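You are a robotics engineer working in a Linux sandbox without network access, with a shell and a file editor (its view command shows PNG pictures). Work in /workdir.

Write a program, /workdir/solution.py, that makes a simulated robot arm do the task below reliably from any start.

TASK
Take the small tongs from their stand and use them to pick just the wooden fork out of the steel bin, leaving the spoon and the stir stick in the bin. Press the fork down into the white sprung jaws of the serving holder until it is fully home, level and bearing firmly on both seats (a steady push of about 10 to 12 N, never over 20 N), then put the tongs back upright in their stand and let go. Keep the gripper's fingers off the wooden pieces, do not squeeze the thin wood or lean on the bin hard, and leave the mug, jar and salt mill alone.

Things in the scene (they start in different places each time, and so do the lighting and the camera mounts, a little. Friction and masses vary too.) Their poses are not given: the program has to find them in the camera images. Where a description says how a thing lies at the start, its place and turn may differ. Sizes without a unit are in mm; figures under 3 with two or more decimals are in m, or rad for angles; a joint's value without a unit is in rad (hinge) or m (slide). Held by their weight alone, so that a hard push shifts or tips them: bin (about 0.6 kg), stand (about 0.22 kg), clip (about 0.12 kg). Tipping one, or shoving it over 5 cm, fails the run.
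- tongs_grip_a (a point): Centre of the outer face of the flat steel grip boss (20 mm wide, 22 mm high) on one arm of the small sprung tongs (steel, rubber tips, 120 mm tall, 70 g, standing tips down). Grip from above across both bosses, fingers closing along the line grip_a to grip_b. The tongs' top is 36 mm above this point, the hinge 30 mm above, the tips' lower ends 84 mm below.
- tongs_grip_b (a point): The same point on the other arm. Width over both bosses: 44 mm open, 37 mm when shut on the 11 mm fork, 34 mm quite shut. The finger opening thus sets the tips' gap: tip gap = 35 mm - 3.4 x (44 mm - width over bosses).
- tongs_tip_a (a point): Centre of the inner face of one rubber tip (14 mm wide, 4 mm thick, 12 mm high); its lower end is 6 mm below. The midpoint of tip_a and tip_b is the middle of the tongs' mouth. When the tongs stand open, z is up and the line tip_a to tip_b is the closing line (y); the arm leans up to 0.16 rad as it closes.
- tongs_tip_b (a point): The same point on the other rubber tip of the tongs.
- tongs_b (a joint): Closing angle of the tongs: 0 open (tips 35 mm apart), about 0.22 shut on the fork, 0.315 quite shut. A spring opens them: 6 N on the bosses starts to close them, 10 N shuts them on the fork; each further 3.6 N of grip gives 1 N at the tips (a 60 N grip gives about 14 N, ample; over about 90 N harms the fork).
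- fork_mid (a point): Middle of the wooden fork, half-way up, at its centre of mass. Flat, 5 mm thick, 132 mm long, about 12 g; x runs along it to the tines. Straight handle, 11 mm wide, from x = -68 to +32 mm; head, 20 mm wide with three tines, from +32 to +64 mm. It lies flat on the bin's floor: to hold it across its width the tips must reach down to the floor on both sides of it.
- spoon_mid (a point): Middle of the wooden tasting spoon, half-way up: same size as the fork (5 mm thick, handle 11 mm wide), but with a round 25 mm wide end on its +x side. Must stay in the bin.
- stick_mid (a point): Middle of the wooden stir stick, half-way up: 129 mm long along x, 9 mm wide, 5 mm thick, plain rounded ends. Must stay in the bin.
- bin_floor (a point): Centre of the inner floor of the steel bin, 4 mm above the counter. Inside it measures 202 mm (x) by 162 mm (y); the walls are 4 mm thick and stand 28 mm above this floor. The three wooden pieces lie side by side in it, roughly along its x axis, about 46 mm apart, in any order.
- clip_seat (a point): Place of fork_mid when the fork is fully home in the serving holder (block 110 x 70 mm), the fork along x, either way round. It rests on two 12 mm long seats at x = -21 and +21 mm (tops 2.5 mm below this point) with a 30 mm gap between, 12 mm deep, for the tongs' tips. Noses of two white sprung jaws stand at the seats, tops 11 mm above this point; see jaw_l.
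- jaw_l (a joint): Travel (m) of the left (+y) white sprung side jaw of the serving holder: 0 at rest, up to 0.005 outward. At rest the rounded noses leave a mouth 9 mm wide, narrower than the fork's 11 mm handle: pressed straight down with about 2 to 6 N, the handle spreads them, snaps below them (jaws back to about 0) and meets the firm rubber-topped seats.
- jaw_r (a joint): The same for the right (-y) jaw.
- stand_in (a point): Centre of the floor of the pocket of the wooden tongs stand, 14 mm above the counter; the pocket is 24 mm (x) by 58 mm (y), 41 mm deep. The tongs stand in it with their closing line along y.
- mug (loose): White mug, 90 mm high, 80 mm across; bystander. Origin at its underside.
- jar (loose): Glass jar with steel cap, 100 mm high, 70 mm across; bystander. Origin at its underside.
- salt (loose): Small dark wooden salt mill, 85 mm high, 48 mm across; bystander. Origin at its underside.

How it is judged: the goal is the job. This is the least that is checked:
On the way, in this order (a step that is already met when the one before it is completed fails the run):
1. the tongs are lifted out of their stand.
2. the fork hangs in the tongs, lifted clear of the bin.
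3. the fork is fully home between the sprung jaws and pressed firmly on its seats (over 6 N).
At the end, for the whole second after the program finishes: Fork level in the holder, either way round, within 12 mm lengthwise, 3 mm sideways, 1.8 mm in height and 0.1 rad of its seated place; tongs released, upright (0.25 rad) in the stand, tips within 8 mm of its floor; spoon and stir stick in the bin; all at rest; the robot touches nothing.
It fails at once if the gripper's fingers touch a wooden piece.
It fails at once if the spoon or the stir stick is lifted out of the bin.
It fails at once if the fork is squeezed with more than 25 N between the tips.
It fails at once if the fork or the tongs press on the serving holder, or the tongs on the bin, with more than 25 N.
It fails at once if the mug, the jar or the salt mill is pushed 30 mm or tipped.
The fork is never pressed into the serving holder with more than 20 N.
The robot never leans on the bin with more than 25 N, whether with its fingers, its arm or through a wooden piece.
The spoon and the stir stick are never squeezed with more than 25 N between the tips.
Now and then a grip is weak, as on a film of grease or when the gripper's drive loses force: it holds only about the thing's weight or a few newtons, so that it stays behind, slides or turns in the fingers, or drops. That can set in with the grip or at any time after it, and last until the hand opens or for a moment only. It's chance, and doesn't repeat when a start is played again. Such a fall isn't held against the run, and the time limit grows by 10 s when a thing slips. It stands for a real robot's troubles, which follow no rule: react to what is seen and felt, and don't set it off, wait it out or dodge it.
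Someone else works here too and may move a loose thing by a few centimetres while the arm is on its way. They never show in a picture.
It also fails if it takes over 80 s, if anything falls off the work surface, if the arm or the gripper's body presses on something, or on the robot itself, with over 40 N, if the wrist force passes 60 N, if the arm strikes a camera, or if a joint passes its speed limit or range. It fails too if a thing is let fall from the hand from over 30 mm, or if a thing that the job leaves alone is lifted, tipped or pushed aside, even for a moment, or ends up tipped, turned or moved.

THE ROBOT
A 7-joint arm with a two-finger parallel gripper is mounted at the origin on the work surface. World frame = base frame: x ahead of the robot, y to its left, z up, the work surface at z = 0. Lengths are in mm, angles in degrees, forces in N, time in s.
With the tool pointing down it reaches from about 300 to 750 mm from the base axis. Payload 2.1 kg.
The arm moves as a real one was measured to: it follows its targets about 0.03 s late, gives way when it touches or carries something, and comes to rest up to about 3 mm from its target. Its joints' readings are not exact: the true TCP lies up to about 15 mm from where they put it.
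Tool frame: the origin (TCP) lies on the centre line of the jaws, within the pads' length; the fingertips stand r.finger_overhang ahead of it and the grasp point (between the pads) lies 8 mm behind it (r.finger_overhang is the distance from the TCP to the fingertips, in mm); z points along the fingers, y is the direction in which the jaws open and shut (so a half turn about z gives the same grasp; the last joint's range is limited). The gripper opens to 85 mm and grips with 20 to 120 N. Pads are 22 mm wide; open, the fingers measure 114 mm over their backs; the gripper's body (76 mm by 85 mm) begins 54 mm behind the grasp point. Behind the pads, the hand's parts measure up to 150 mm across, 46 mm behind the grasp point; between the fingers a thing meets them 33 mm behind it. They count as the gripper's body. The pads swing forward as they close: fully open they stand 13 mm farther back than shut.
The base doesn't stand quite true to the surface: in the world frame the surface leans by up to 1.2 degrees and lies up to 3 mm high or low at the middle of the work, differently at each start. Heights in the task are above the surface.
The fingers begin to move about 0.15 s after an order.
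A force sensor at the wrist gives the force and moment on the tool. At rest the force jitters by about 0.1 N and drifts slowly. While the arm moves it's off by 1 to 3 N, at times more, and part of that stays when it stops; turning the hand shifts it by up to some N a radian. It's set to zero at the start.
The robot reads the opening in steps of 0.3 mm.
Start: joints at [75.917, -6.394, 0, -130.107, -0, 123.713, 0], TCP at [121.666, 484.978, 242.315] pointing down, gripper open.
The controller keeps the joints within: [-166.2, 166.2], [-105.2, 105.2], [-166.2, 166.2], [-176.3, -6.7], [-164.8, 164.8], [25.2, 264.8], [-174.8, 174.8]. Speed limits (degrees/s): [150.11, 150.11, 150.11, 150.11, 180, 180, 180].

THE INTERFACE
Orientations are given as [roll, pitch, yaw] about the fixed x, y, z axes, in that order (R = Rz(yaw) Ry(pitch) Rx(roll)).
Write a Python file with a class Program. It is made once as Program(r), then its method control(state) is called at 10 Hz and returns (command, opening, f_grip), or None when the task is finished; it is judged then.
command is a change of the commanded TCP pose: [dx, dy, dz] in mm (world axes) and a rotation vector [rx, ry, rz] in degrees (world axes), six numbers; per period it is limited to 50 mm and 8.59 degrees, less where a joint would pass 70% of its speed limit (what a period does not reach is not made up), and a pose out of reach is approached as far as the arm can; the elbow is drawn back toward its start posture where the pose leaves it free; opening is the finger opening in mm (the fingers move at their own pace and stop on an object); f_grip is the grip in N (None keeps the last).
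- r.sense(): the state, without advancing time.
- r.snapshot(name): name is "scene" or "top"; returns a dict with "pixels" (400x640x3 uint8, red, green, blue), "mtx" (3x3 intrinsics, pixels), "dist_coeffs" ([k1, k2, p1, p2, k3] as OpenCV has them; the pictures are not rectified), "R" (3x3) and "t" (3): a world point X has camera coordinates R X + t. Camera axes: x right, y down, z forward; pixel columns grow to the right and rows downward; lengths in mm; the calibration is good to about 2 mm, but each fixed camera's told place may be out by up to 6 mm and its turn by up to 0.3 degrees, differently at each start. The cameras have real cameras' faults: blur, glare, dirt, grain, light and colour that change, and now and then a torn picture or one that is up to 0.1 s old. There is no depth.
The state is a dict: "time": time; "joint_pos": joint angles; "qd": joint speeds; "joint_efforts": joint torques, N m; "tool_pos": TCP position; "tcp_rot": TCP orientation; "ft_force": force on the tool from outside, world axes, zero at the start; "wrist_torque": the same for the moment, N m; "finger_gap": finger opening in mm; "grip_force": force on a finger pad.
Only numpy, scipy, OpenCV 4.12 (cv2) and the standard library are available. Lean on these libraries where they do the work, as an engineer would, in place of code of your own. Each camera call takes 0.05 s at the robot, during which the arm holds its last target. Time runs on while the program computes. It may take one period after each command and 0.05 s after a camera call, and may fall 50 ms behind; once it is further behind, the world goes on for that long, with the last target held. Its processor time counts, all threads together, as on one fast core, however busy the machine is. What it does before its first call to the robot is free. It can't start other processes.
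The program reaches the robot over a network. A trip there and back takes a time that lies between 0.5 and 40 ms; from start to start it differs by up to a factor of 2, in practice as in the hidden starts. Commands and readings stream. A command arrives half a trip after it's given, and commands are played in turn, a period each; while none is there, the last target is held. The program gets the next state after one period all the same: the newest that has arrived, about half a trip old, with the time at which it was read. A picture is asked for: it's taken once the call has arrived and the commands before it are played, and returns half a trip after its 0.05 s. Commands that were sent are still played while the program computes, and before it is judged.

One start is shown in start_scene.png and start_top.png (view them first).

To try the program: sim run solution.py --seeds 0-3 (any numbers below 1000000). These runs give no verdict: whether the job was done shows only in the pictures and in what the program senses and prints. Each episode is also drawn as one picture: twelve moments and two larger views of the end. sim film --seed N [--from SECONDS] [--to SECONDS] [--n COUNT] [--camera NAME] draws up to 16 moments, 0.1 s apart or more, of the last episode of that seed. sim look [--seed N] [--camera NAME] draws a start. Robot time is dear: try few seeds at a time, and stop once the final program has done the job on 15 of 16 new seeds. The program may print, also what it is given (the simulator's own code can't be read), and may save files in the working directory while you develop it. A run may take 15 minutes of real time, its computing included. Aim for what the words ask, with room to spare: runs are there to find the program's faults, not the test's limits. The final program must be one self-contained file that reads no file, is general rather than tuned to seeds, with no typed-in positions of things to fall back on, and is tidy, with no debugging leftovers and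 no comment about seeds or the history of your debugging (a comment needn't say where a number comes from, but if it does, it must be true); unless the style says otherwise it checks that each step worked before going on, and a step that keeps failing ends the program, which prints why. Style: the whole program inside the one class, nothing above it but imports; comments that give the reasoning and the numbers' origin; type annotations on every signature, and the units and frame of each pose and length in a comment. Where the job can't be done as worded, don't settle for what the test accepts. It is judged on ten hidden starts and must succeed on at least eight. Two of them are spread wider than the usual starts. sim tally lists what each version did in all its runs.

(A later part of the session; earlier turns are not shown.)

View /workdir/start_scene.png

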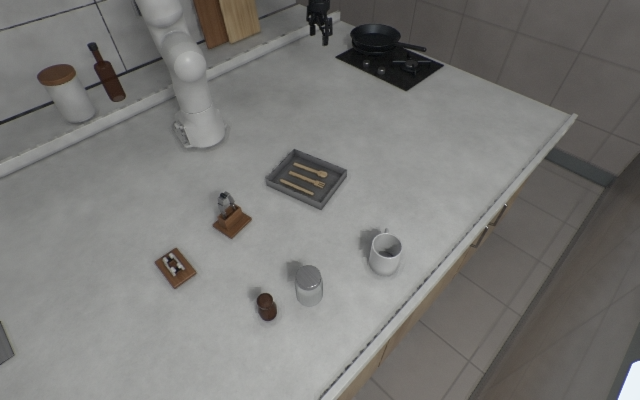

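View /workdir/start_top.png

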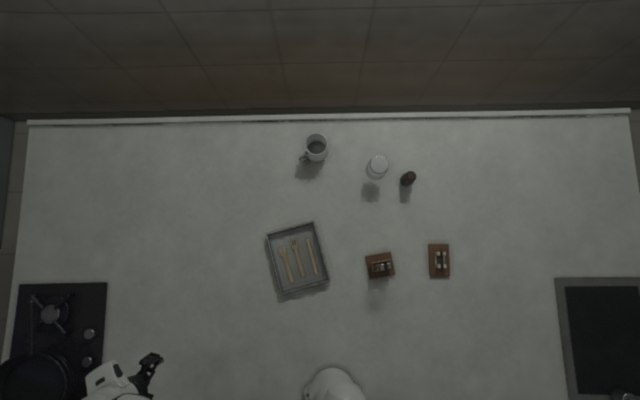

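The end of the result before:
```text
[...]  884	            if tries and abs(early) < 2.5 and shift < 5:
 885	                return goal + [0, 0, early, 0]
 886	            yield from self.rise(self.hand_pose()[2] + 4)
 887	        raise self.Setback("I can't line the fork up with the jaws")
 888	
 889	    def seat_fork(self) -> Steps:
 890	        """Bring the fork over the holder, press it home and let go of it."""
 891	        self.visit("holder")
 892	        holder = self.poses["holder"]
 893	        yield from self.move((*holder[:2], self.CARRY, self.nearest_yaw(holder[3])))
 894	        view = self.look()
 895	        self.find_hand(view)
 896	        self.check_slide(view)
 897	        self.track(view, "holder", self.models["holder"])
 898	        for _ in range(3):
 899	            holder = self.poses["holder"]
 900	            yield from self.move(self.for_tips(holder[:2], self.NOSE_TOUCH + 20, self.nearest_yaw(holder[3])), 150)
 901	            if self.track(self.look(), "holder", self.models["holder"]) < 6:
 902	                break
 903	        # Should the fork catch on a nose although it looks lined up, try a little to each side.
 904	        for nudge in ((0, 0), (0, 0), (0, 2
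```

```bash
cd /workdir && cat -n solution.py | sed -n 1,520p
```

```bash
cd /workdir && cat -n solution.py | sed -n '521,780p'
```

```bash
cd /workdir && cat -n solution.py | sed -n '781,1100p'
```

```text
     1	from collections import Counter
     2	from collections.abc import Callable, Generator
     3	from itertools import permutations
     4	from typing import Any
     5	
     6	import cv2
     7	import numpy as np
     8	from scipy.optimize import approx_fprime, least_squares
     9	from scipy.spatial.transform import Rotation
    10	
    11	
    12	class Program:
    13	    """Fetch the tongs, carry the fork from the bin to the holder, press it home, put the tongs back.
    14	
    15	    Units: mm, degrees, N, s; px for pixels.
    16	
    17	    Frames:
    18	      robot frame  what the arm's readings say; up to 15 mm off the truth.
    19	      seen frame   the world as the scene camera's calibration has it, with the counter at z = 0.
    20	                   All things are located in it. A pose is [x, y, z, yaw].
    21	      hand frame   origin at the TCP, z straight up, y along the closing line.
    22	
    23	    Neither cameras nor arm are true enough for the holder's 9 mm mouth, so their errors are made
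    24	    to cancel: hand and target are located in the same scene picture, by fitting box models to
    25	    it, and the one thing that a picture can't tell, the height, is found by touch.
    26	    """
    27	
    28	    Array = np.ndarray
    29	    View = dict[str, Any]                 # a snapshot, plus "layers" (see look) and "eye"
    30	    Model = tuple[Array, Array]           # box faces [n, 6, 4, 3] in mm, and their labels [n, 6]
    31	    Steps = Generator[Array, None, Any]   # yields one command per control period
    32	
    33	    class Setback(Exception):
    34	        """A step did not work, but the job can be taken up again."""
    35	
    36	    class GiveUp(Exception):
    37	        """The job can't go on."""
    38	
    39	    # Materials, and their rough [brightness, warmth] in the pictures (the counter is [1, 0]).
    40	    PLATE, TOWER, POCKET, SEAT, RAIL, POST, NOSE, ARM_A, ARM_B, SHOULDER, HINGE, WOOD, BLACK, PAD = range(14)
    41	    COLOURS = np.array([[.5, .3], [.45, .25], [.25, .12], [.2, 0], [.9, 0], [.8, 0], [1, 0], [.65, 0], [.65, 0],
    42	                        [.75, 0], [.5, 0], [.95, .27], [.2, 0], [.4, 0]])
    43	    BLUR = {"scene": (0.8, 1.4), "top": (1.1, 2.5)}   # px, of the two layers; fitted to trial pictures
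    44	    FINE = 5                                          # models are drawn at 5 x 5 samples a pixel
    45	    # Ground plans for the coarse search, as rectangles (length, width, warmth), and their height; mm.
    46	    PLANS = {"stand": ([(80, 90, 1), (24, 58, 0)], 20), "holder": ([(110, 70, 1), (54, 34, .3)], 12),
    47	             "piece": ([(130, 12, 1)], 8)}
    48	    AREA = (220, 860, -600, 600)   # mm, seen frame: x and y range searched; the arm's reach with a margin
    49	
    50	    # Heights above the counter, mm.
    51	    BIN_FLOOR, BIN_RIM = 4, 32
    52	    POCKET_FLOOR, POCKET_RIM = 14, 55
    53	    BOSS = 98           # of the standing tongs' bosses
    54	    SEAT_TOP = 24       # block 12 (from trial pictures) + seats 12
    55	    NOSE_TOUCH = 35.5   # of the fork's underside when its edges meet the round noses, whose tops are at 37.5
    56	    CARRY = 215         # of the TCP in transit: the tongs' tips then pass 30 mm over the jar
    57	
    58	    REACH = 84       # mm from the TCP down to the tips' ends. TCP level with the bosses leaves 5 mm to the palm.
    59	    GRIP_AT = -3.5   # mm along the fork: its head must clear the noses (-5) and its middle stay within 12
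    60	    GRIP = 60        # N; 14 N at the tips
    61	    PRESS = 11       # N
    62	    # Finger openings, mm. SHUT is well past the shut tongs, so that the full grip builds up.
    63	    # AJAR leaves the tips 30 mm apart, while the spring's 6 N still holds the tongs in the hand.
    64	    SHUT, AJAR = 20, 42.7
    65	
    66	    def __init__(self, r: Any) -> None:
    67	        cv2.setNumThreads(1)
    68	        self.r = r
    69	        self.models = self.make_models()
    70	        self.loaded_stand = self.join(self.models["stand"], self.place(self.tongs_model(44, 43), (0, 0, self.BOSS, 0)))
    71	        self.poses: dict[str, np.ndarray] = {}       # seen frame
    72	        self.top_shift: dict[str, np.ndarray] = {}   # mm: a thing's x, y by the scene camera less by the top one
    73	        self.first: Program.View = {}                # the first scene picture
    74	        # mm: robot frame less seen frame. It changes over the counter, so each work site has its own.
    75	        self.site, self.biases = "stand", {"stand": np.zeros(3)}
    76	        # The load, in the hand frame (mm, degrees): how far the tongs have slid down, their tips' x and y,
    77	        # where along the fork the tips grip, and the fork's yaw.
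    78	        self.load = np.zeros(5)
    79	        self.pitch = 0.0       # degrees by which the hand leans about its closing line to keep the tongs upright
    80	        self.opening = 85.0    # mm, as ordered
    81	        self.tare = 0.0        # N: the upward force read just before the last touch
    82	        self.slack = 0         # periods for which the fingers have felt nothing
    83	        self.holding = self.has_fork = self.seated = False
    84	        self.slipped = False    # the grip has given way, and should be let go and taken afresh
    85	        self.fork_lost = False  # the fork may no longer lie where it was last seen
    86	        self.fork_clarity = 1.0  # the warmth explained when the fork was found
    87	        self.takes = self.picks = self.drops = 0   # so far: takes of the tongs, picks and drops of the fork
    88	        self.state = r.sense()
    89	        self.home = self.hand_pose()   # from here the arm hides nothing from either camera
    90	        self.job = self.run()
    91	
    92	    def control(self, state: dict[str, Any]) -> tuple[Array, float, float] | None:
    93	        self.state = state
    94	        command = next(self.job, None)
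    95	        return None if command is None else (command, self.opening, self.GRIP)
    96	
    97	    # ------------------------------------------------------------------ geometry
    98	
    99	    @staticmethod
   100	    def rotate(xy: Array | tuple, yaw: float) -> Array:
   101	        return Rotation.from_euler("z", yaw, degrees=True).apply([*xy, 0])[:2]
   102	
   103	    @staticmethod
   104	    def nearest_yaw(yaw: float, to: float = 0) -> float:
   105	        """yaw or its opposite, whichever is nearer to another yaw; degrees."""
   106	        return to + (yaw - to + 90) % 180 - 90
   107	
   108	    @staticmethod
   109	    def nearest_turn(angle: float) -> float:
   110	        """The multiple of 180 degrees nearest to an angle."""
   111	        return 180 * np.round(angle / 180)
   112	
   113	    def hand_pose(self) -> Array:
   114	        """The TCP's pose, seen frame."""
   115	        return np.r_[self.state["tool_pos"] - self.biases[self.site], self.state["tcp_rot"][2]]
   116	
   117	    def tips(self) -> Array:
   118	        """The middle of the tips' lower ends (mm, seen frame)."""
   119	        hand = self.hand_pose()
   120	        return hand[:3] + np.r_[self.rotate(self.load[1:3], hand[3]), -self.REACH - self.load[0]]
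   121	
   122	    def for_tips(self, xy: Array, z: float, yaw: float) -> Array:
   123	        """The TCP pose that brings the tips to x, y, z; all in the seen frame."""
   124	        return np.r_[xy - self.rotate(self.load[1:3], yaw), z + self.REACH + self.load[0], yaw]
   125	
   126	    def carried_fork(self) -> Array:
   127	        """The pose of the fork in the tongs, seen frame."""
   128	        yaw = self.hand_pose()[3] + self.load[4]
   129	        return np.r_[self.tips() - np.r_[self.rotate((self.load[3], 0), yaw), 0], yaw]
   130	
   131	    def visit(self, site: str) -> None:
   132	        """Switch to a work site's bias; a new site starts with the stand's."""
   133	        self.biases.setdefault(site, self.biases["stand"].copy())
   134	        self.site = site
   135	
   136	    def set_height(self, z: float) -> None:
   137	        """A touch has shown the tips to be at height z (mm, seen frame): slide the bias along the line of sight."""
   138	        ray = self.tips() - self.first["eye"]
   139	        self.biases[self.site] -= ray * (z - self.tips()[2]) / ray[2]
   140	
   141	    # ------------------------------------------------------------------ box models
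   142	
   143	    @staticmethod
   144	    def box(material: int, centre: tuple, size: tuple, roll: float = 0, shaded: bool = True) -> Model:
   145	        """A box (mm), rolled about x (degrees). Each face of a shaded box gets its own colour."""
   146	        square = np.array([[1, -1, -1], [1, 1, -1], [1, 1, 1], [1, -1, 1]]) / 2
   147	        cube = np.array([np.roll(square * [s, s, 1], axis, 1) for axis in range(3) for s in (1, -1)])
   148	        faces = (cube * size) @ Rotation.from_euler("x", roll, degrees=True).as_matrix().T + centre
   149	        return faces[None], 6 * material + np.arange(6)[None] * shaded
   150	
   151	    def bar(self, material: int, a: tuple, b: tuple, width: float, thick: float, shaded: bool = False) -> Model:
   152	        """A bar from a to b, both (y, z) in mm; its width lies along x."""
   153	        dy, dz = np.subtract(b, a)
   154	        return self.box(material, (0, *np.add(a, b) / 2), (width, thick, np.hypot(dy, dz)),
   155	                        -np.degrees(np.arctan2(dy, dz)), shaded)
   156	
   157	    @staticmethod
   158	    def join(*models: Model) -> Model:
   159	        return np.concatenate([m[0] for m in models]), np.concatenate([m[1] for m in models])
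   160	
   161	    @staticmethod
   162	    def place(model: Model, pose: Array | tuple, pitch: float = 0) -> Model:
   163	        """Pitch a model about its own y axis (degrees), then put it at a pose of the parent frame."""
   164	        turn = Rotation.from_euler("yz", [pitch, pose[3]], degrees=True).as_matrix()
   165	        return model[0] @ turn.T + np.asarray(pose[:3]), model[1]
   166	
   167	    def make_models(self) -> dict[str, Model]:
   168	        """Rigid things, in mm, origin under the middle. Sizes the task leaves out come from trial pictures."""
   169	        box = self.box
   170	        holder = [box(self.PLATE, (0, 0, 6), (110, 70, 12))]
   171	        for s in (1, -1):
   172	            holder += [box(self.SEAT, (21 * s, 0, 18), (12, 22, 12), shaded=False),
   173	                       *[box(self.RAIL, (x, 14.3 * s, 15.2), (18, 5, 6)) for x in (-18, 0, 18)],
   174	                       *[box(self.POST, (x, 13.3 * s, 25), (12, 4, 12)) for x in (-21, 21)],
   175	                       *[box(self.NOSE, (x, 9.2 * s, 33), (12, 9.4, 9.4)) for x in (-21, 21)]]
   176	        stand = [box(self.PLATE, (0, 0, 4.7), (80, 90, 9.4)), box(self.TOWER, (0, 0, 32.2), (33, 67, 45.6)),
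   177	                 box(self.POCKET, (0, 0, 55), (24, 58, .01), shaded=False)]
   178	
   179	        def wood(x0: float, x1: float, width: float, y: float = 0) -> Program.Model:
   180	            return box(self.WOOD, ((x0 + x1) / 2, y, 2.5), (x1 - x0, width, 5))
   181	
   182	        # Long parts come in short lengths, so that they sort well by depth.
   183	        handle = [wood(x, x + 20, 11) for x in range(-68, 32, 20)]
   184	        fork = handle + [wood(32, 44, 20)] + [wood(44, 64, 4, y) for y in (-8, 0, 8)]
   185	        bowl = [wood(x, x + 3, 2 * np.sqrt(12.5 ** 2 - max(abs(x - 45) - 4, 0) ** 2)) for x in range(30, 63, 3)]
   186	        spoon = [wood(-64.5, 30, 11)] + bowl
   187	        # Hand frame: generous bounds of the flange and of the wrist's handle, which only hide things.
   188	        wrist = [self.place(box(self.BLACK, centre, size), (0, 0, 0, -45))
   189	                 for centre, size in (((0, 0, 160), (84, 84, 90)), ((48, 0, 190), (96, 80, 70)))]
   190	        parts = {"holder": holder, "stand": stand, "fork": fork, "spoon": spoon, "stick": [wood(-66, 62, 9)],
   191	                 "wrist": wrist}
   192	        return {name: self.join(*boxes) for name, boxes in parts.items()}
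   193	
   194	    def tongs_model(self, width: float, length: float = 81.5) -> Model:
   195	        """The tongs at a width over the bosses, down to a length below them; origin between the bosses; mm.
   196	
   197	        At full length they are 84 mm, but look about 81.5 in the blurred pictures.
   198	        """
   199	        boss, tip = width / 2, (35 - 3.4 * (44 - width)) / 2 + 2
   200	        parts = [self.box(self.HINGE, (0, 0, 30.5), (14, 11, 11), shaded=False)]
   201	        for s, steel in ((1, self.ARM_A), (-1, self.ARM_B)):
   202	            depths = np.linspace(11, length, 5)
   203	            arm = np.c_[s * np.interp(depths, [0, 84], [boss - 5, tip + 1.6]), -depths]
   204	            parts += [self.bar(self.SHOULDER, (s * 9, 29), (s * (boss - 3), 10), 14, 3, True),
   205	                      self.box(steel, (0, s * (boss - 2.8), 0), (20, 3.5, 22)),
   206	                      *[self.bar(steel, low, high, 14, 2, True) for high, low in zip(arm, arm[1:])]]
   207	            if length > 72:   # the rubber shares the gripper's colour, which keeps the fit on the dark tips
   208	                parts.append(self.box(self.BLACK, (0, s * (tip + .3), 6 - length), (14, 4, 12), shaded=False))
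   209	        return self.join(*parts)
   210	
   211	    def hand_model(self) -> Model:
   212	        """The gripper at its present opening (hand frame, mm): parallelogram links, fitted to trial pictures."""
   213	        half = self.state["finger_gap"] / 2
   214	        out = half - 5.7
   215	        down = np.sqrt(57.5 ** 2 - out ** 2)
   216	        tip = 57.2 - down - self.r.finger_overhang
   217	        swing = np.arctan2(down, out) - np.arctan2(44, 37)
   218	        parts = [self.box(self.BLACK, (0, 0, 99), (34, 56, 60), shaded=False)]
   219	        for s in (1, -1):
   220	            elbow = np.array([s * (30.6 + 32.7 * np.cos(swing)), 96.9 - 32.7 * np.sin(swing)])
   221	            knuckle, root = np.array([s * (half + 24.6), tip + 49]), (s * (half + 7.5), tip + 44.5)
   222	            extra = 0.06 * (knuckle - elbow)
   223	            parts += [self.bar(self.BLACK, (s * 30.6, 96.9), elbow, 9, 10),
   224	                      self.bar(self.BLACK, elbow - extra, knuckle + extra, 24, 11),
   225	                      self.bar(self.BLACK, (s * 13.2, 90.9), (s * (half + 7.5), tip + 41), 25, 11),
   226	                      self.bar(self.BLACK, knuckle, root, 10.5, 13.4),
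   227	                      self.box(self.BLACK, (0, s * (half + 9.4), tip + 26.3), (14, 5.8, 35.4), shaded=False),
   228	                      self.box(self.PAD, (0, s * (half + 3.25), tip + 18.75), (22, 6.5, 37.5))]
   229	        return self.place(self.join(*parts), np.zeros(4), self.state["tcp_rot"][1])
   230	
   231	    def load_model(self, load: Array) -> Model:
   232	        """What the hand carries (hand frame, mm); see __init__ for the parts of a load."""
< truncated lines 233-310 >
...cell * (col + half), area[2] + cell * (row + half), 0, yaw]))
   311	            size = (rectangles[0][0] * 1.6 / cell, (rectangles[0][1] + 25) / cell)
   312	            cv2.fillConvexPoly(best, cv2.boxPoints(((int(col), int(row)), size, yaw)).astype(np.int32), -1)
   313	        return poses
   314	
   315	    def draw(self, view: View, model: Model, window: tuple, labels: Array) -> Array:
   316	        """The share of each pixel of a window (x, y, w, h; px) that the background and each label cover."""
   317	        faces, names = model
   318	        x, y, w, h = window
   319	        depth = np.linalg.norm(faces.mean((1, 2)) - view["eye"], axis=1)
   320	        material = names[:, 0] // 6
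   321	        order = np.argsort(np.where(material <= self.POCKET, material - 1e5, -depth))   # bases, then far to near
   322	        quads = (self.project(view, faces[order]).reshape(-1, 4, 2) - [x - .5, y - .5]) * self.FINE - .5
   323	        a, b = quads[:, 2] - quads[:, 0], quads[:, 3] - quads[:, 1]
   324	        facing = a[:, 0] * b[:, 1] < a[:, 1] * b[:, 0]
   325	        canvas = np.zeros((h * self.FINE, w * self.FINE), np.uint8)
   326	        inks = np.searchsorted(labels, names[order].ravel()[facing]) + 1
   327	        for quad, ink in zip(np.round(quads[facing] * 16).astype(np.int32), inks.tolist()):
   328	            cv2.fillConvexPoly(canvas, quad, ink, shift=4)
   329	        n = len(labels) + 1
   330	        bins = (np.arange(h * self.FINE) // self.FINE * w * n)[:, None] + np.arange(w * self.FINE) // self.FINE * n
   331	        counts = np.bincount((bins + canvas).ravel(), minlength=h * w * n)
   332	        return counts.reshape(h, w, n).astype(np.float32) / self.FINE ** 2
   333	
   334	    def surround(self, view: View, model: Model, margin: int) -> tuple[tuple, Array]:
   335	        """A window (x, y, w, h; px) around a model, and the mask of its pixels within a margin (px) of it."""
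   336	        corners = self.project(view, model[0]).reshape(-1, 2).astype(int)
   337	        low = np.maximum(corners.min(0) - margin, 0)
   338	        high = np.minimum(corners.max(0) + margin + 2, view["layers"].shape[1::-1])
   339	        if min(high - low) <= 2 * margin:
   340	            raise self.Setback("something that I need to see is outside the picture")
   341	        window = (*low, *(high - low))
   342	        shape = (self.draw(view, model, window, np.unique(model[1]))[..., 0] < 1).astype(np.uint8)
   343	        mask = cv2.dilate(shape, cv2.getStructuringElement(cv2.MORPH_ELLIPSE, (2 * margin + 1,) * 2))
   344	        for part in self.project(view, self.place(self.models["wrist"], self.hand_pose(), self.pitch)[0]):
   345	            cv2.fillConvexPoly(mask, cv2.convexHull((part.reshape(-1, 2) - low).astype(np.int32)), 0)
   346	        if mask.sum() < 60:
   347	            raise self.Setback("my wrist hides something that I need to see")
   348	        return window, mask > 0
   349	
   350	    def fit(self, view: View, build: Callable[[Array], Model], start: Array, region: tuple[tuple, Array],
   351	            rounds: int = 10, backdrop: bool = False) -> tuple[Array, float, Array]:
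   352	        """Adjust a model's parameters (mm and degrees) until it looks like the picture within a region.
   353	
   354	        The faces' colours are solved for at each try, so the light does not matter. With backdrop,
   355	        the first picture stands in for whatever lies behind the model. Returns the parameters,
   356	        the remaining cost, and for each layer the share of its contrast that the model explains.
   357	        """
   358	        (x, y, w, h), mask = region
   359	        labels = np.unique(build(start)[1])
   360	        seen = view["layers"][y:y + h, x:x + w][mask]
   361	        behind = self.first["layers"][y:y + h, x:x + w][mask] - [1, 0]
   362	        usual = np.r_[[[1, 0]], self.COLOURS[labels // 6], [[1, 1]]]
   363	        weights = (0.3, 1)   # brightness has three times the contrast, and shadows and glints in it
   364	
   365	        def residuals(params: np.ndarray) -> np.ndarray:
   366	            cover = self.draw(view, build(params), region[0], labels)
   367	            out = []
   368	            for layer, blur in enumerate(self.BLUR[view["camera"]]):
   369	                mix = cv2.GaussianBlur(cover, (int(2.2 * blur) * 2 + 3,) * 2, blur)[mask]
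   370	                mix = np.c_[mix, mix[:, 0] * behind[:, layer] * backdrop]
   371	                miss = seen[:, layer] - mix @ usual[:, layer]
   372	                # The ridge keeps tiny faces near their usual colour.
   373	                change = np.linalg.solve(mix.T @ mix + 0.3 * np.eye(len(usual)), mix.T @ miss)
   374	                out.append(weights[layer] * (mix @ change - miss))
   375	            return np.concatenate(out)
   376	
   377	        start = np.asarray(start, float)
   378	
   379	        def slopes(d: np.ndarray) -> np.ndarray:
   380	            # Central differences over +-0.6 mm or degrees: wider than a drawing sample, so they are smooth.
   381	            return np.array([residuals(start + 5 * d + e) - residuals(start + 5 * d - e)
   382	                             for e in 0.6 * np.eye(len(d))]).T * 5 / 1.2
   383	
   384	        # In units of 5 mm from the start, which is then the solver's first step limit.
   385	        result = least_squares(lambda d: residuals(start + 5 * d), 0 * start, slopes,
   386	                               loss="soft_l1", f_scale=0.02, ftol=3e-3, xtol=0.01, max_nfev=rounds)
   387	        explained = 1 - np.mean(result.fun.reshape(2, -1) ** 2, 1) / (seen * weights).var(0)
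   388	        return start + 5 * result.x, result.cost, explained
   389	
   390	    # ------------------------------------------------------------------ finding things
   391	
   392	    def locate(self, view: View, model: Model, pose: Array, margin: int = 5) -> tuple[Array, float]:
   393	        """Refine a level wooden thing's pose (seen frame) at a fixed height. Also returns the warmth explained.
   394	
   395	        The hand and its load are drawn too when they come into it.
   396	        """
   397	        near = np.linalg.norm(self.hand_pose()[:2] - pose[:2]) < 120
   398	        arm = [self.place(self.join(self.hand_model(), self.load_model(self.load)), self.hand_pose())
   399	               ] if near and self.holding else []
   400	        for _ in range(3):
   401	            (x, y, yaw), _, explained = self.fit(
   402	                view, lambda p: self.join(self.place(model, (p[0], p[1], pose[2], p[2])), *arm), pose[[0, 1, 3]],
   403	                self.surround(view, self.place(model, pose), margin))
   404	            pose, before = np.array([x, y, pose[2], yaw]), pose
   405	            if np.linalg.norm(pose - before) < 4:
   406	                break
   407	        return pose, explained[1]
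   408	
   409	    def find_stations(self, scene: View, top: View) -> None:
   410	        """Locate the stand and the holder, and learn how far the two cameras disagree."""
   411	        models = {"stand": self.loaded_stand, "holder": self.models["holder"]}
   412	        fits = {name: [(*self.locate(scene, model, pose), pose) for pose in self.search([top, scene], name, 2)]
   413	                for name, model in models.items()}
   414	        # Their plans are much alike, so take the best pair of fits that are not the same thing.
   415	        pairs = [(a, b) for a in fits["stand"] for b in fits["holder"] if np.linalg.norm(a[0][:2] - b[0][:2]) > 70]
   416	        pair = max(pairs, key=lambda p: p[0][1] + p[1][1], default=None)
   417	        if pair is None or min(pair[0][1], pair[1][1]) < 0.5:
   418	            raise self.Setback("I can't make out the stand and the holder")
   419	        for (name, model), (pose, _, rough) in zip(models.items(), pair):
   420	            self.poses[name] = pose
   421	            self.top_shift[name] = (pose - self.locate(top, model, rough)[0])[:2]
   422	
   423	    def find_fork(self, scene: View, top: View) -> None:
   424	        """Locate the three wooden pieces and tell which is the fork, and which way its tines point."""
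   425	        names = ("fork", "spoon", "stick")
   426	        rough = [pose + [0, 0, self.BIN_FLOOR, 0] for pose in self.search([top, scene], "piece", 6)
   427	                 if all(np.linalg.norm(pose[:2] - self.poses[n][:2]) > 65 for n in ("stand", "holder"))][:3]
   428	        if len(rough) < 3:
   429	            raise self.Setback("I can't make out three wooden pieces")
   430	        costs, poses = np.zeros((3, 3, 2)), np.zeros((3, 3, 2, 4))   # by piece, name and way round
   431	        for i, guess in enumerate(rough):
   432	            for c, view in enumerate((top, scene)):
   433	                start = guess + np.r_[self.top_shift["stand"] * c, 0, 0]
   434	                line, _ = self.locate(view, self.models["stick"], start, margin=4)
   435	                ways = [line, line + [0, 0, 0, 180]]
   436	                region = self.surround(view, self.join(*[self.place(self.models["spoon"], w) for w in ways]), 2)
   437	                for j, name in enumerate(names):
   438	                    for k, way in enumerate(ways):
   439	                        p, cost, _ = self.fit(view, lambda q: self.place(self.models[name], (*q[:2], way[2], q[2])),
   440	                                              way[[0, 1, 3]], region, rounds=2)
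   441	                        poses[i, j, k] = p[0], p[1], way[2], p[2]   # the scene camera's comes last and stays
   442	                        costs[i, j, k] += np.log(cost)   # logarithms: a noisy view counts for less
   443	        misfit = costs.min(2)
   444	        order = min(permutations(range(3)), key=lambda o: misfit[o, range(3)].sum())
   445	        i = order[0]
   446	        if misfit[i, 0] > misfit[i].min() + 0.3:
   447	            raise self.Setback("none of the wooden pieces looks like the fork")
   448	        self.poses["fork"], self.fork_clarity = self.locate(scene, self.models["fork"], poses[i, 0, costs[i, 0].argmin()], 3)
   449	
   450	    def track(self, view: View, name: str, model: Model) -> float:
   451	        """Find the stand or the holder again, as someone may have moved it. Returns how far it has gone (mm)."""
   452	        old = self.poses[name]
   453	        pose, explained = self.locate(view, model, old)
   454	        if explained < 0.85 or np.linalg.norm(pose - old) > 4:
   455	            rough = self.search([view], name, 1, np.repeat(old[:2], 2) + [-70, 70, -70, 70])[0]
   456	            rough[3] = self.nearest_yaw(rough[3], old[3])
   457	            pose, explained = max((pose, explained), self.locate(view, model, rough), key=lambda found: found[1])
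   458	        if explained < 0.5:
   459	            raise self.Setback(f"I can't make out the {name}")
   460	        self.poses[name] = pose
   461	        return float(np.linalg.norm(pose[:2] - old[:2]))
   462	
   463	    def find_hand(self, view: View) -> None:
   464	        """Set the bias in x and y so that the hand stands where the picture shows it."""
   465	        hand, pose = self.hand_model(), self.hand_pose()
   466	        (x, y, w, h), mask = self.surround(view, self.place(hand, pose), 3)
   467	        # First slide the dark outline over the picture, up to 14 px (about 40 mm) each way.
   468	        outline = self.draw(view, self.place(hand, pose), (x, y, w, h), np.unique(hand[1]))[..., 0].copy()
   469	        padded = np.pad(np.minimum(view["layers"][..., 0], .8), 14, mode="edge")
   470	        match = cv2.matchTemplate(padded[y:y + h + 28, x:x + w + 28], outline, cv2.TM_CCOEFF_NORMED,
   471	                                  mask=mask.astype(np.uint8))
   472	        shift = np.subtract(cv2.minMaxLoc(np.nan_to_num(match, posinf=0))[3], 14)
   473	        pose[:2] += np.linalg.solve(approx_fprime(pose[:2], lambda p: self.project(view, np.r_[p, pose[2]]), 1), shift)
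   474	        whole = self.join(hand, self.load_model(self.load)) if self.holding else hand
   475	        pose[:2], _, explained = self.fit(view, lambda p: self.place(whole, (*p, *pose[2:])), pose[:2],
   476	                                          self.surround(view, self.place(hand, pose), 3), backdrop=self.site != "air")
   477	        if explained[0] < 0.45:
   478	            raise self.Setback("I can't make out my hand")
   479	        self.biases[self.site] = self.state["tool_pos"] - pose[:3]
   480	
   481	    def find_load(self, view: View, free: list[int], starts: list[Array]) -> None:
   482	        """Fit some parts of the load (see __init__), from the best of several whole loads to start with."""
   483	        hand, pose = self.hand_model(), self.hand_pose()
   484	        region = self.surround(view, self.place(self.join(*map(self.load_model, starts)), pose), 4)
   485	
   486	        def attempt(start: np.ndarray, rounds: int) -> tuple[float, np.ndarray]:
   487	            load = start.astype(float)
   488	
   489	            def build(params: np.ndarray) -> Program.Model:
   490	                load[free] = params
   491	                return self.place(self.join(hand, self.load_model(load)), pose)
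   492	
   493	            load[free], cost, _ = self.fit(view, build, start[free], region, rounds, backdrop=self.site != "air")
   494	            return cost, load
   495	
   496	        best = min((attempt(start, 2) for start in starts), key=lambda tried: tried[0])[1]
   497	        self.load = attempt(best, 10)[1]
   498	
   499	    def check_slide(self, view: View) -> None:
   500	        """Seen end on, measure the shut tongs' sideways lean, and whether they have slid down in the fingers."""
   501	        before = self.load
   502	        # After 21 mm the bosses leave the pads.
   503	        self.find_load(view, [0, 2], [np.r_[slide, before[1], y, before[3:]] for slide in (0, 8, 16) for y in (-3, 3)])
   504	        if self.load[0] - before[0] < 7:   # less than that may be the fit's error, and the next touch takes it up
   505	            self.load[0] = before[0]
   506	
   507	    def find_fork_over_holder(self, view: View) -> None:
   508	        """Fit the carried fork and the holder under it together."""
   509	        hand, pose = self.hand_model(), self.hand_pose()
   510	
   511	        def parts(p: np.ndarray) -> tuple[np.ndarray, np.ndarray]:
   512	            return np.r_[self.load[0], p[:2], self.load[3], p[2]], np.r_[p[3:5], 0, p[5]]
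   513	
   514	        def build(p: np.ndarray) -> Program.Model:
   515	            load, holder = parts(p)
   516	            return self.join(self.place(self.join(hand, self.load_model(load)), pose),
   517	                             self.place(self.models["holder"], holder))
   518	
   519	        for _ in range(3):
   520	            start = np.r_[self.load[[1, 2, 4]], self.poses["holder"][[0, 1, 3]]]
```

```text
   521	            wood = self.join(self.place(self.models["fork"], self.carried_fork()),
   522	                             self.place(self.models["holder"], self.poses["holder"]))
   523	            found, _, explained = self.fit(view, build, start, self.surround(view, wood, 4))
   524	            self.load, self.poses["holder"] = parts(found)
   525	            if abs(found - start).max() < 3:
   526	                break
   527	        if explained[1] < 0.5:
   528	            raise self.Setback("I can't make out the fork over the holder")
   529	
   530	    def fork_in_holder(self, view: View, holder: Array) -> tuple[Array, float]:
   531	        """Where the fork is in the holder's own frame, if at seat height: [x, y, yaw], and the warmth explained.
   532	
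   533	        holder is the holder's rough pose as this view has it.
   534	        """
   535	        def build(p: np.ndarray) -> Program.Model:
   536	            fork = self.place(self.models["fork"], (p[0], p[1], self.SEAT_TOP, p[2]))
   537	            return self.place(self.join(self.models["holder"], fork), (p[3], p[4], 0, p[5]))
   538	
   539	        found = np.r_[0, 0, self.nearest_turn(self.poses["fork"][3] - holder[3]), holder[[0, 1, 3]]]
   540	        for _ in range(2):
   541	            found, _, explained = self.fit(view, build, found, self.surround(view, build(found), 4))
   542	        # The block alone explains most of the warmth, so the fork must also beat its absence.
   543	        region = self.surround(view, build(found), 2)
   544	        empty = self.fit(view, lambda p: self.place(self.models["holder"], (*p, 0, found[5])), found[3:5], region, 1)[1]
   545	        share = 1 - self.fit(view, lambda p: build(np.r_[found[:3], p, found[5]]), found[3:5], region, 1)[1] / empty
   546	        return found[:3], share
   547	
   548	    def tongs_in_stand(self, view: View) -> Array | None:
   549	        """x, y (mm, seen frame) of the standing tongs' bosses; None if the stand looks empty."""
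   550	        stand, tongs = self.poses["stand"], self.tongs_model(44, 43)
   551	        base = self.place(self.models["stand"], stand)
   552	
   553	        def build(p: np.ndarray) -> Program.Model:
   554	            return self.join(base, self.place(self.place(tongs, (*p, self.BOSS, 0)), stand))
   555	
   556	        starts = [np.array([x, 0.]) for x in (0, -9, 9)]   # they can lean that far across the pocket
   557	        region = self.surround(view, self.place(self.place(tongs, (0, 0, self.BOSS, 0)), stand), 5)
   558	        shift, cost, _ = min((self.fit(view, build, start, region, 5) for start in starts), key=lambda found: found[1])
   559	        empty = self.fit(view, lambda p: self.place(self.models["stand"], (*p, *stand[2:])), stand[:2], region, 1)[1]
   560	        return stand[:2] + self.rotate(shift, stand[3]) if cost < 0.8 * empty and all(abs(shift) < (17, 11)) else None
   561	
   562	    def free_spot(self, top: View) -> Array:
   563	        """x, y (mm, seen frame) of bare counter 110 mm from the stand, if possible on the robot's side."""
   564	        centre = self.poses["stand"][:2]
   565	        spots = []
   566	        for turn in range(-90, 91, 15):
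   567	            spot = centre - self.rotate(110 * centre / np.linalg.norm(centre), turn)
   568	            patch = self.plan_view(top, np.repeat(spot - self.top_shift["stand"], 2) + [-50, 50, -65, 65], 10, 3)
   569	            clutter = abs(patch - cv2.GaussianBlur(patch, (0, 0), 3)).mean((0, 1)) @ [1, 5]
   570	            spots.append((clutter + abs(turn) / 6000 + (np.linalg.norm(spot) < 300), *spot))
   571	        return np.array(min(spots)[1:])
   572	
   573	    # ------------------------------------------------------------------ moving
   574	
   575	    def step(self, command: Array) -> Steps:
   576	        """One control period, after which the fingers must still hold what they should."""
   577	        yield command
   578	        if not self.holding:
   579	            return
   580	        # At full grip the fingers read about 32.7 mm on the shut tongs and 35.5 mm with the fork in them.
   581	        gap = self.state["finger_gap"]
   582	        self.slack = self.slack + 1 if self.state["grip_force"] < 0.3 else 0
   583	        if gap < 30 or self.slack > 3:
   584	            self.fork_lost |= self.has_fork
   585	            self.holding = self.has_fork = False
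   586	            raise self.Setback("the tongs slipped out of my fingers")
   587	        if self.has_fork and not 34.2 < gap < 38:
   588	            # Left behind on the floor, it is still where it was; from higher up it may be anywhere.
   589	            self.has_fork, self.fork_lost = False, self.site != "bin" or self.tips()[2] > self.BIN_RIM
   590	            self.drops += 1
   591	            self.slipped = self.drops > 1
   592	            raise self.Setback("the fork slipped out of the tongs")
   593	
   594	    def wait(self, periods: int) -> Steps:
   595	        for _ in range(periods):
   596	            yield from self.step(np.zeros(6))
   597	
   598	    def move(self, goal: Array | tuple, speed: float = 300, within: float = np.inf) -> Steps:
   599	        """Go straight to a TCP pose (seen frame) at a mean speed (mm/s), then trim until within some mm of it."""
   600	        turn = Rotation.from_euler("xyz", [180, self.pitch, goal[3]], degrees=True)
   601	        calm = self.state["ft_force"]
   602	        for _ in range(3):
   603	            now = Rotation.from_euler("xyz", self.state["tcp_rot"], degrees=True)
   604	            change = np.r_[goal[:3] - self.hand_pose()[:3], (turn * now.inv()).as_rotvec(degrees=True)]
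   605	            periods = int(max(10 * np.linalg.norm(change[:3]) / speed + 2, np.linalg.norm(change[3:]) / 4))
   606	            for share in np.diff(-np.cos(np.linspace(0, np.pi, periods + 1)) / 2):
   607	                yield from self.step(change * share)
   608	                force = self.state["ft_force"]
   609	                if min(np.linalg.norm(force), np.linalg.norm(force - calm)) > 10:   # motion alone gives up to 5 N
   610	                    yield -change * share
   611	                    raise self.Setback("I bumped into something")
   612	            yield from self.wait(2)
   613	            if np.linalg.norm(goal[:3] - self.hand_pose()[:3]) < within:
   614	                return
   615	
   616	    def rise(self, z: float, speed: float = 200) -> Steps:
   617	        """Go straight up or down to TCP height z (mm, seen frame)."""
   618	        x, y, _, yaw = self.hand_pose()
   619	        yield from self.move((x, y, z, yaw), speed)
   620	
   621	    def touch(self, goal: Array, doubt: float, speed: float, force: float) -> Steps:
   622	        """Sink toward a TCP pose (seen frame) until the upward force has grown by some N.
   623	
   624	        Contact is expected within doubt (mm) of the pose's height, where the speed (mm/s) applies;
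   625	        above that it is 25 mm/s. Returns how far above the pose the contact came, in mm.
   626	        """
   627	        forces = [self.state["ft_force"][2]]
   628	        while (miss := goal[:3] - self.hand_pose()[:3])[2] < doubt + 5:
   629	            # The arm drifts about 1 mm sideways as it starts; steer that out.
   630	            sink = 2.5 if -miss[2] > doubt + 4 else speed / 10
   631	            yield from self.step(np.r_[np.clip(0.3 * miss[:2], -.3, .3), -sink, 0, 0, 0])
   632	            self.tare = np.median(forces[-9:])   # the sensor's offset wanders, so only a quick rise counts
   633	            forces.append(self.state["ft_force"][2])
   634	            # A slight rise must last two readings, and can't be told from the jolt of starting.
   635	            if self.push() > force + 0.8 or (len(forces) > 4 and min(forces[-2:]) > self.tare + force):
   636	                yield from self.wait(1)
   637	                return self.hand_pose()[2] - goal[2]
   638	        raise self.Setback(f"I felt nothing where I expected to, at the {self.site}")
   639	
   640	    def push(self) -> float:
   641	        """The downward push (N) since the last touch."""
   642	        return self.state["ft_force"][2] - self.tare
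   643	
   644	    def unload(self) -> Steps:
   645	        """Ease off until the contact force is gone; the arm gives way like a spring of 2 to 4 N/mm."""
   646	        for _ in range(20):
   647	            if self.push() < 0.6:
   648	                return
   649	            yield from self.step(np.r_[0, 0, np.clip(0.2 * self.push(), .5, 1.5), 0, 0, 0])
   650	
   651	    def fingers(self, opening: float) -> Steps:
   652	        """Order an opening (mm) and wait until the fingers stand still.
   653	
   654	        Where they work the tongs they go at 15 mm/s: the tips move 3.4 times as fast, and would flick things.
   655	        """
   656	        start, end = np.clip([self.state["finger_gap"], opening], 34, 48)
   657	        for self.opening in np.linspace(start, end, int(abs(end - start) / 1.5), endpoint=False):
   658	            yield from self.wait(1)
   659	        self.opening = opening
   660	        yield from self.wait(2)
   661	        for _ in range(15):
   662	            before = self.state["finger_gap"]
   663	            yield from self.wait(1)
   664	            if abs(self.state["finger_gap"] - before) < 0.2:
   665	                break
   666	
   667	    # ------------------------------------------------------------------ the tongs
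   668	
   669	    def feel_counter(self, top: View) -> Steps:
   670	        """Touch the counter beside the stand with shut fingers, which fixes the height there."""
   671	        self.opening = 0
   672	        yaw = self.nearest_yaw(self.poses["stand"][3])
   673	        spot = self.free_spot(top)
   674	        yield from self.move((*spot, 190, yaw), 400)
   675	        if self.track(self.look(), "stand", self.loaded_stand) > 10:
   676	            spot = self.free_spot(top)
   677	            yield from self.move((*spot, 190, yaw))
   678	        # The arm's 15 mm and the counter's lean make the height uncertain by about 22 mm.
   679	        goal = np.r_[spot, self.r.finger_overhang, yaw]
   680	        yield from self.move(goal + [0, 0, 28, 0], 200)
   681	        yield from self.wait(1)
   682	        self.biases["stand"][2] += yield from self.touch(goal, 25, 8, 1.2)
   683	        yield from self.unload()
   684	        self.poses["bare"] = np.r_[spot, 0, 0]
   685	        self.opening = 80
   686	        yield from self.rise(165)
   687	
   688	    def take_tongs(self) -> Steps:
   689	        """Grip the standing tongs across their bosses and lift them out."""
   690	        self.visit("stand")
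   691	        self.opening, self.pitch, self.load = 80, 0.0, np.zeros(5)
   692	        for _ in range(4):
   693	            stand = self.poses["stand"]
   694	            yield from self.move((*stand[:2], 165, self.nearest_yaw(stand[3])))
   695	            view = self.look()
   696	            self.find_hand(view)
   697	            if self.track(view, "stand", self.loaded_stand) < 8:
   698	                break
   699	        # Until they have been handled, the tongs stand in the middle of the pocket.
   700	        xy = self.tongs_in_stand(view) if self.takes else self.poses["stand"][:2]
   701	        if xy is None:
   702	            raise self.GiveUp("the tongs have fallen outside their stand, and I can't pick up lying tongs")
   703	        self.takes += 1
   704	        yaw = self.nearest_yaw(self.poses["stand"][3])
   705	        yield from self.move((*xy, 152, yaw))
   706	        yield from self.move((*xy, self.BOSS, yaw), 80, within=1)
   707	        # Hold them by their spring alone, eight times their weight: shut tips would drag the stand along.
   708	        yield from self.fingers(self.AJAR)
   709	        if self.state["grip_force"] < 2:
   710	            raise self.Setback("my fingers did not find the tongs")
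   711	        self.holding, self.slipped, self.slack = True, False, 0
   712	        yield from self.rise(self.CARRY, 150)
   713	        yield from self.inspect_tongs()
   714	        if self.load[0] > 9:
   715	            self.slipped = True
   716	            raise self.Setback("the tongs have slid down in my fingers")
   717	
   718	    def inspect_tongs(self) -> Steps:
   719	        """Measure how the open, empty tongs hang in the fingers. Returns the picture.
   720	
   721	        Steel hardly shows against the bin, so the tips are held where the camera sees bare counter behind
   722	        them, and turned half sideways to it, so that a slide and a swing look different.
   723	        """
   724	        self.visit("air")
   725	        self.opening = self.AJAR
   726	        bare = self.poses["bare"][:3]
   727	        sight = self.first["eye"] - bare
   728	        xy = bare[:2] + sight[:2] * (self.CARRY - self.REACH) / sight[2]
   729	        for _ in range(3):
   730	            yield from self.move((*xy, self.CARRY, np.degrees(np.arctan2(sight[1], sight[0])) + 40))
   731	            view = self.look()
   732	            self.find_hand(view)
   733	            self.find_load(view, [0, 1], [np.r_[slide, x, 0, 0, 0] for slide in (0, 8, 16) for x in (0, -10, 10)])
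   734	            if abs(self.load[1]) < 7:
   735	                break
   736	            # They hang askew: lean the hand to right them.
   737	            self.pitch = np.clip(self.pitch + np.degrees(np.arctan2(self.load[1], self.REACH)), -25, 25)
   738	            self.load[1] = 0
   739	        if abs(self.load[0]) < 5:   # within the fit's error
   740	            self.load[0] = 0
   741	        return view
   742	
   743	    def shut_tongs(self) -> Steps:
   744	        yield from self.fingers(self.SHUT)
   745	        if self.state["grip_force"] < self.GRIP / 2:
   746	            self.slipped = True
   747	            raise self.Setback("the grip is weak")
   748	
   749	    def return_tongs(self) -> Steps:
   750	        """Stand the tongs in their pocket and let go."""
   751	        view = yield from self.inspect_tongs()
   752	        self.track(view, "stand", self.models["stand"])
   753	        # With the bias that took them out, the error of that grip cancels; so trust a small offset only by half.
   754	        self.visit("stand")
   755	        self.load[1] /= 2
   756	        stand = self.poses["stand"]
   757	        yaw = self.nearest_yaw(stand[3])
   758	        yield from self.move((*stand[:2], self.CARRY - 15, yaw))
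   759	        for nudge in (0, 4, -4):   # mm across the pocket, which leaves 5 mm each way
   760	            floor = self.for_tips(stand[:2] + self.rotate((nudge, 0), yaw), self.POCKET_FLOOR, yaw)
   761	            yield from self.move(floor + [0, 0, self.POCKET_RIM - self.POCKET_FLOOR + 10, 0], 120)
   762	            if self.track(self.look(), "stand", self.models["stand"]) > 6:
   763	                raise self.Setback("the stand has been moved")
   764	            early = yield from self.touch(floor, 7, 10, 1.5)
   765	            yield from self.unload()
   766	            if early < 20:   # the rim is 41 mm up; the tongs can have slid by less than half that
   767	                break
   768	            yield from self.rise(self.hand_pose()[2] + 8)
   769	        else:
   770	            raise self.Setback("the tongs missed the pocket")
   771	        self.holding = self.slipped = False
   772	        yield from self.fingers(80)
   773	        yield from self.rise(180)
   774	
   775	    # ------------------------------------------------------------------ the fork
   776	
   777	    def find_fork_again(self) -> Steps:
   778	        """Stand aside and look for the fork. Returns whether it lies along the holder's jaws."""
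   779	        yield from self.move(self.home, 400)
   780	        scene, top = self.look(), self.look("top")
```

```text
   781	        self.track(scene, "holder", self.models["holder"])
   782	        (x, y, yaw), share = self.fork_in_holder(scene, self.poses["holder"])
   783	        if share > 0.1 and abs(x) < 20 and abs(y) < 8 and abs(self.nearest_yaw(yaw)) < 8:
   784	            return True
   785	        self.find_fork(scene, top)
   786	        self.fork_lost = False
   787	        return False
   788	
   789	    def sight_fork(self) -> tuple[Array, float]:
   790	        """Look at the hand and the lying fork. Returns x, y (mm, seen frame) and yaw for the tips."""
   791	        view, old = self.look(), self.poses["fork"]
   792	        self.find_hand(view)
   793	        fork, explained = self.locate(view, self.models["fork"], old, 3)
   794	        if explained < 0.6 * self.fork_clarity or np.linalg.norm(fork - old) > 14:
   795	            self.fork_lost = True
   796	            raise self.Setback("the fork is not where I saw it")
   797	        self.poses["fork"] = fork
   798	        return fork[:2] + self.rotate((self.GRIP_AT, 0), fork[3]), self.nearest_yaw(fork[3])
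   799	
   800	    def pick_fork(self) -> Steps:
   801	        """Straddle the fork with the tips down on the floor, shut the tongs and lift it."""
   802	        self.visit("bin")
   803	        fork = self.poses["fork"]
   804	        xy, yaw = fork[:2], self.nearest_yaw(fork[3])
   805	        yield from self.move((*xy, self.CARRY, yaw))
   806	        # A second try has the tips 5 mm closer, in case one of them came down on a neighbour.
   807	        self.opening = self.AJAR - 1.5 * (self.picks % 2)
   808	        self.picks += 1
   809	        self.load[2] = 0   # the tongs lean sideways only while shut
   810	        yield from self.move(self.for_tips(xy, self.BIN_RIM + 14, yaw), 150)
   811	        # The first touch corrects the height, and with it the aim; a second one must agree.
   812	        for tries in range(4):
   813	            xy, yaw = self.sight_fork()
   814	            yield from self.move(self.for_tips(xy, self.tips()[2], yaw), 80)
   815	            early = yield from self.touch(self.for_tips(xy, self.BIN_FLOOR, yaw), 10, 6 if tries else 9, 1.0)
   816	            self.set_height(self.BIN_RIM if early > 18 else self.BIN_FLOOR)
   817	            yield from self.unload()
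   818	            if tries and abs(early) < 1.5:
   819	                break
   820	            yield from self.rise(self.hand_pose()[2] + (8 if early > 18 else 2.5))
   821	        else:
   822	            raise self.Setback("the tips did not get down to the floor beside the fork")
   823	        yield from self.shut_tongs()
   824	        gap = self.state["finger_gap"]
   825	        if not 34.6 < gap < 36.8:
   826	            yield from self.fingers(self.AJAR)
   827	            if 33.4 < gap < 34.6:   # its 5 mm thickness: after a fall it stands on edge, so brush it over
   828	                yield from self.rise(self.hand_pose()[2] + 7)
   829	                yield from self.move(self.hand_pose() + np.r_[self.rotate((0, 18), yaw), 0, 0], 60)
   830	            raise self.Setback("the tongs did not shut on the fork's handle")
   831	        self.has_fork = True
   832	        self.load[3:] = self.GRIP_AT, self.nearest_turn(self.poses["fork"][3] - yaw)
   833	        yield from self.rise(self.CARRY, 150)
   834	        # Over the bin the camera sees the fork from the side, which shows best where along it the tips are.
   835	        view = self.look()
   836	        self.find_hand(view)
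   837	        hang = self.load[:3]
   838	        self.find_load(view, [1, 2, 3, 4], [self.load + [0, 0, y, 0, 0] for y in (0, -4, 4, -10)])
   839	        self.load[:3] = hang   # from this side, a slide and a sideways lean look alike
   840	
   841	    def aim_at_holder(self, z: float, nudge: tuple = (0, 0)) -> Array:
   842	        """Look, and return the TCP pose (seen frame) that lines the fork up with the jaws at height z.
   843	
   844	        nudge is x, y in the holder's frame; mm.
   845	        """
   846	        view = self.look()
   847	        self.find_hand(view)
   848	        self.find_fork_over_holder(view)
   849	        holder, fork = self.poses["holder"], self.carried_fork()
   850	        fork_yaw = self.nearest_yaw(holder[3], fork[3])
   851	        # An error in the grip's place is shared between the tips (8 mm of room) and the fork (8.5 mm).
   852	        lengthwise = self.rotate(((self.load[3] - self.GRIP_AT) / 2, 0), fork_yaw)
   853	        goal = self.for_tips(holder[:2] + lengthwise + self.rotate(nudge, holder[3]), z, fork_yaw - self.load[4])
   854	        goal[3] = (goal[3] + 180) % 360 - 180
   855	        return goal
   856	
   857	    def press(self, firm_below: float) -> Steps:
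   858	        """Push down until PRESS has been steady for 0.8 s. False if stopped above TCP height firm_below (mm)."""
   859	        steady = 0
   860	        for _ in range(100):
   861	            error = self.push() - self.PRESS
   862	            steady = steady + 1 if abs(error) < 0.8 else 0
   863	            if error > -1 and self.hand_pose()[2] > firm_below:
   864	                return False
   865	            if steady == 8:
   866	                return True
   867	            # At most 7 mm/s, so that meeting the seats adds under 6 N before the next reading counts.
   868	            yield from self.step(np.r_[0, 0, np.clip(0.12 * error, -.7, .7), 0, 0, 0])
   869	        return False
   870	
   871	    def rest_on_noses(self, nudge: tuple) -> Steps:
   872	        """Lower the fork until it touches the noses, lined up. Returns the TCP pose (seen frame) for that.
   873	
   874	        The first touch corrects the height, and with it the aim; it is done when a touch brings no surprise.
   875	        """
   876	        for tries in range(5):
   877	            goal = self.aim_at_holder(self.NOSE_TOUCH, nudge)
   878	            shift = np.linalg.norm(goal[:2] - self.hand_pose()[:2])
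   879	            yield from self.move(goal + [0, 0, 5 if tries else 10, 0], 80)
   880	            early = yield from self.touch(goal, 10, 7, 0.55)   # slick noses give way at little more than 1 N
   881	            if early < -8:   # the fork has gone past the noses unfelt, and this is the seats
   882	                return goal
   883	            self.set_height(self.NOSE_TOUCH)
   884	            if tries and abs(early) < 2.5 and shift < 5:
   885	                return goal + [0, 0, early, 0]
   886	            yield from self.rise(self.hand_pose()[2] + 4)
   887	        raise self.Setback("I can't line the fork up with the jaws")
   888	
   889	    def seat_fork(self) -> Steps:
   890	        """Bring the fork over the holder, press it home and let go of it."""
   891	        self.visit("holder")
   892	        holder = self.poses["holder"]
   893	        yield from self.move((*holder[:2], self.CARRY, self.nearest_yaw(holder[3])))
   894	        view = self.look()
   895	        self.find_hand(view)
   896	        self.check_slide(view)
   897	        self.track(view, "holder", self.models["holder"])
   898	        for _ in range(3):
   899	            holder = self.poses["holder"]
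   900	            yield from self.move(self.for_tips(holder[:2], self.NOSE_TOUCH + 20, self.nearest_yaw(holder[3])), 150)
   901	            if self.track(self.look(), "holder", self.models["holder"]) < 6:
   902	                break
   903	        # Should the fork catch on a nose although it looks lined up, try a little to each side.
   904	        for nudge in ((0, 0), (0, 0), (0, 2), (0, -2), (4, 0), (-4, 0)):
   905	            goal = yield from self.rest_on_noses(nudge)
   906	            # From the noses it is 11.5 mm down to the seats.
   907	            home = yield from self.press(goal[2] - 6)
   908	            depth = goal[2] - self.hand_pose()[2]
   909	            if home:
   910	                break
   911	            yield from self.unload()
   912	            yield from self.rise(goal[2] + 6)
   913	        else:
   914	            raise self.GiveUp("the fork will not go down between the jaws")
   915	        self.poses["fork"] = self.carried_fork()
   916	        self.has_fork, self.fork_lost = False, True
   917	        yield from self.unload()
   918	        yield from self.fingers(self.AJAR - 1.5)
   919	        yield from self.rise(goal[2] + 12, 80)
   920	        yield from self.rise(self.CARRY + 15)
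   921	        if depth > 15.5:
   922	            raise self.Setback("something slid during the press")
   923	        self.check_seated(self.look())
   924	
   925	    def check_seated(self, scene: View) -> None:
   926	        (x, y, yaw), share = self.fork_in_holder(scene, self.poses["holder"])
   927	        if share < 0.1 or abs(x) > 12 or abs(y) > 3 or abs(self.nearest_yaw(yaw)) > 5:
   928	            raise self.Setback("the fork does not look seated")
   929	        self.seated = True
   930	
   931	    def push_fork_home(self) -> Steps:
   932	        """Press a fork that already lies along the jaws onto its seats, with the shut tips on its middle."""
   933	        self.visit("holder")
   934	        holder = self.poses["holder"]
   935	        yaw, lying = self.nearest_yaw(holder[3]), self.NOSE_TOUCH + 5
   936	        yield from self.move((*holder[:2], self.CARRY + 20, yaw), 400)
   937	        yield from self.shut_tongs()
   938	        view = self.look()
   939	        self.find_hand(view)
   940	        self.check_slide(view)
   941	        goal = self.for_tips(holder[:2], lying, yaw)
   942	        yield from self.move(goal + [0, 0, 12, 0], 120, within=1)
   943	        yield from self.touch(goal - [0, 0, 6, 0], 14, 9, 1.0)
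   944	        home = yield from self.press(goal[2] - 7)
   945	        yield from self.unload()
   946	        yield from self.rise(self.CARRY)
   947	        if not home:
   948	            raise self.Setback("the fork will not go down between the jaws")
   949	        self.check_seated(self.look())
   950	
   951	    # ------------------------------------------------------------------ the job
   952	
   953	    def back_off(self) -> Steps:
   954	        """After a setback: go straight up, without pulling the holder along or hitting the stand's walls."""
   955	        yield from self.wait(2)
   956	        if self.has_fork and self.site == "holder" and self.tips()[2] < self.NOSE_TOUCH - 3:
   957	            self.poses["fork"] = self.carried_fork()
   958	            self.has_fork, self.fork_lost = False, True
   959	            yield from self.unload()
   960	            yield from self.fingers(self.AJAR - 1.5)
   961	        if not self.holding:
   962	            yield from self.fingers(80)
   963	        yield from self.rise(max(self.CARRY, self.hand_pose()[2]), 120)
   964	        if self.holding and not self.slipped and self.opening == self.SHUT and self.state["grip_force"] < self.GRIP / 2:
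   965	            yield from self.fingers(self.AJAR)   # the drive has lost its force: see whether a new grip has it back
   966	            yield from self.shut_tongs()
   967	
   968	    def work(self) -> Steps:
   969	        """Do whatever is left of the job."""
   970	        if "bare" not in self.poses:
   971	            if self.first:
   972	                yield from self.move(self.home)
   973	            self.first, top = self.look("scene", 2), self.look("top", 2)
   974	            self.find_stations(self.first, top)
   975	            self.find_fork(self.first, top)
   976	            yield from self.feel_counter(top)
   977	        while not self.seated:
   978	            if self.holding and self.slipped and not self.has_fork:
   979	                yield from self.return_tongs()
   980	            if not self.holding:
   981	                yield from self.take_tongs()
   982	            if self.fork_lost and (yield from self.find_fork_again()):
   983	                yield from self.push_fork_home()
   984	                continue
   985	            if not self.has_fork:
   986	                yield from self.pick_fork()
   987	            yield from self.seat_fork()
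   988	        if self.holding:
   989	            yield from self.return_tongs()
   990	        if self.tongs_in_stand(self.look()) is None:
   991	            raise self.GiveUp("the tongs are not in their stand")
   992	
   993	    def run(self) -> Steps:
   994	        """Work, and take the job up again after each setback, unless the same one has come three times."""
   995	        setbacks: Counter[str] = Counter()
   996	        while True:
   997	            try:
   998	                if setbacks:
   999	                    yield from self.back_off()
  1000	                yield from self.work()
  1001	                print("Done: the fork is seated and the tongs are back in their stand.")
  1002	                return
  1003	            except self.Setback as why:
  1004	                print(f"Setback at {self.state['time']:.1f} s: {why}.")
  1005	                setbacks[str(why)] += 1
  1006	                if setbacks[str(why)] == 3:
  1007	                    print(f"Giving up: three times {why}.")
  1008	                    return
  1009	            except self.GiveUp as why:
  1010	                print(f"Giving up: {why}.")
  1011	                return
```

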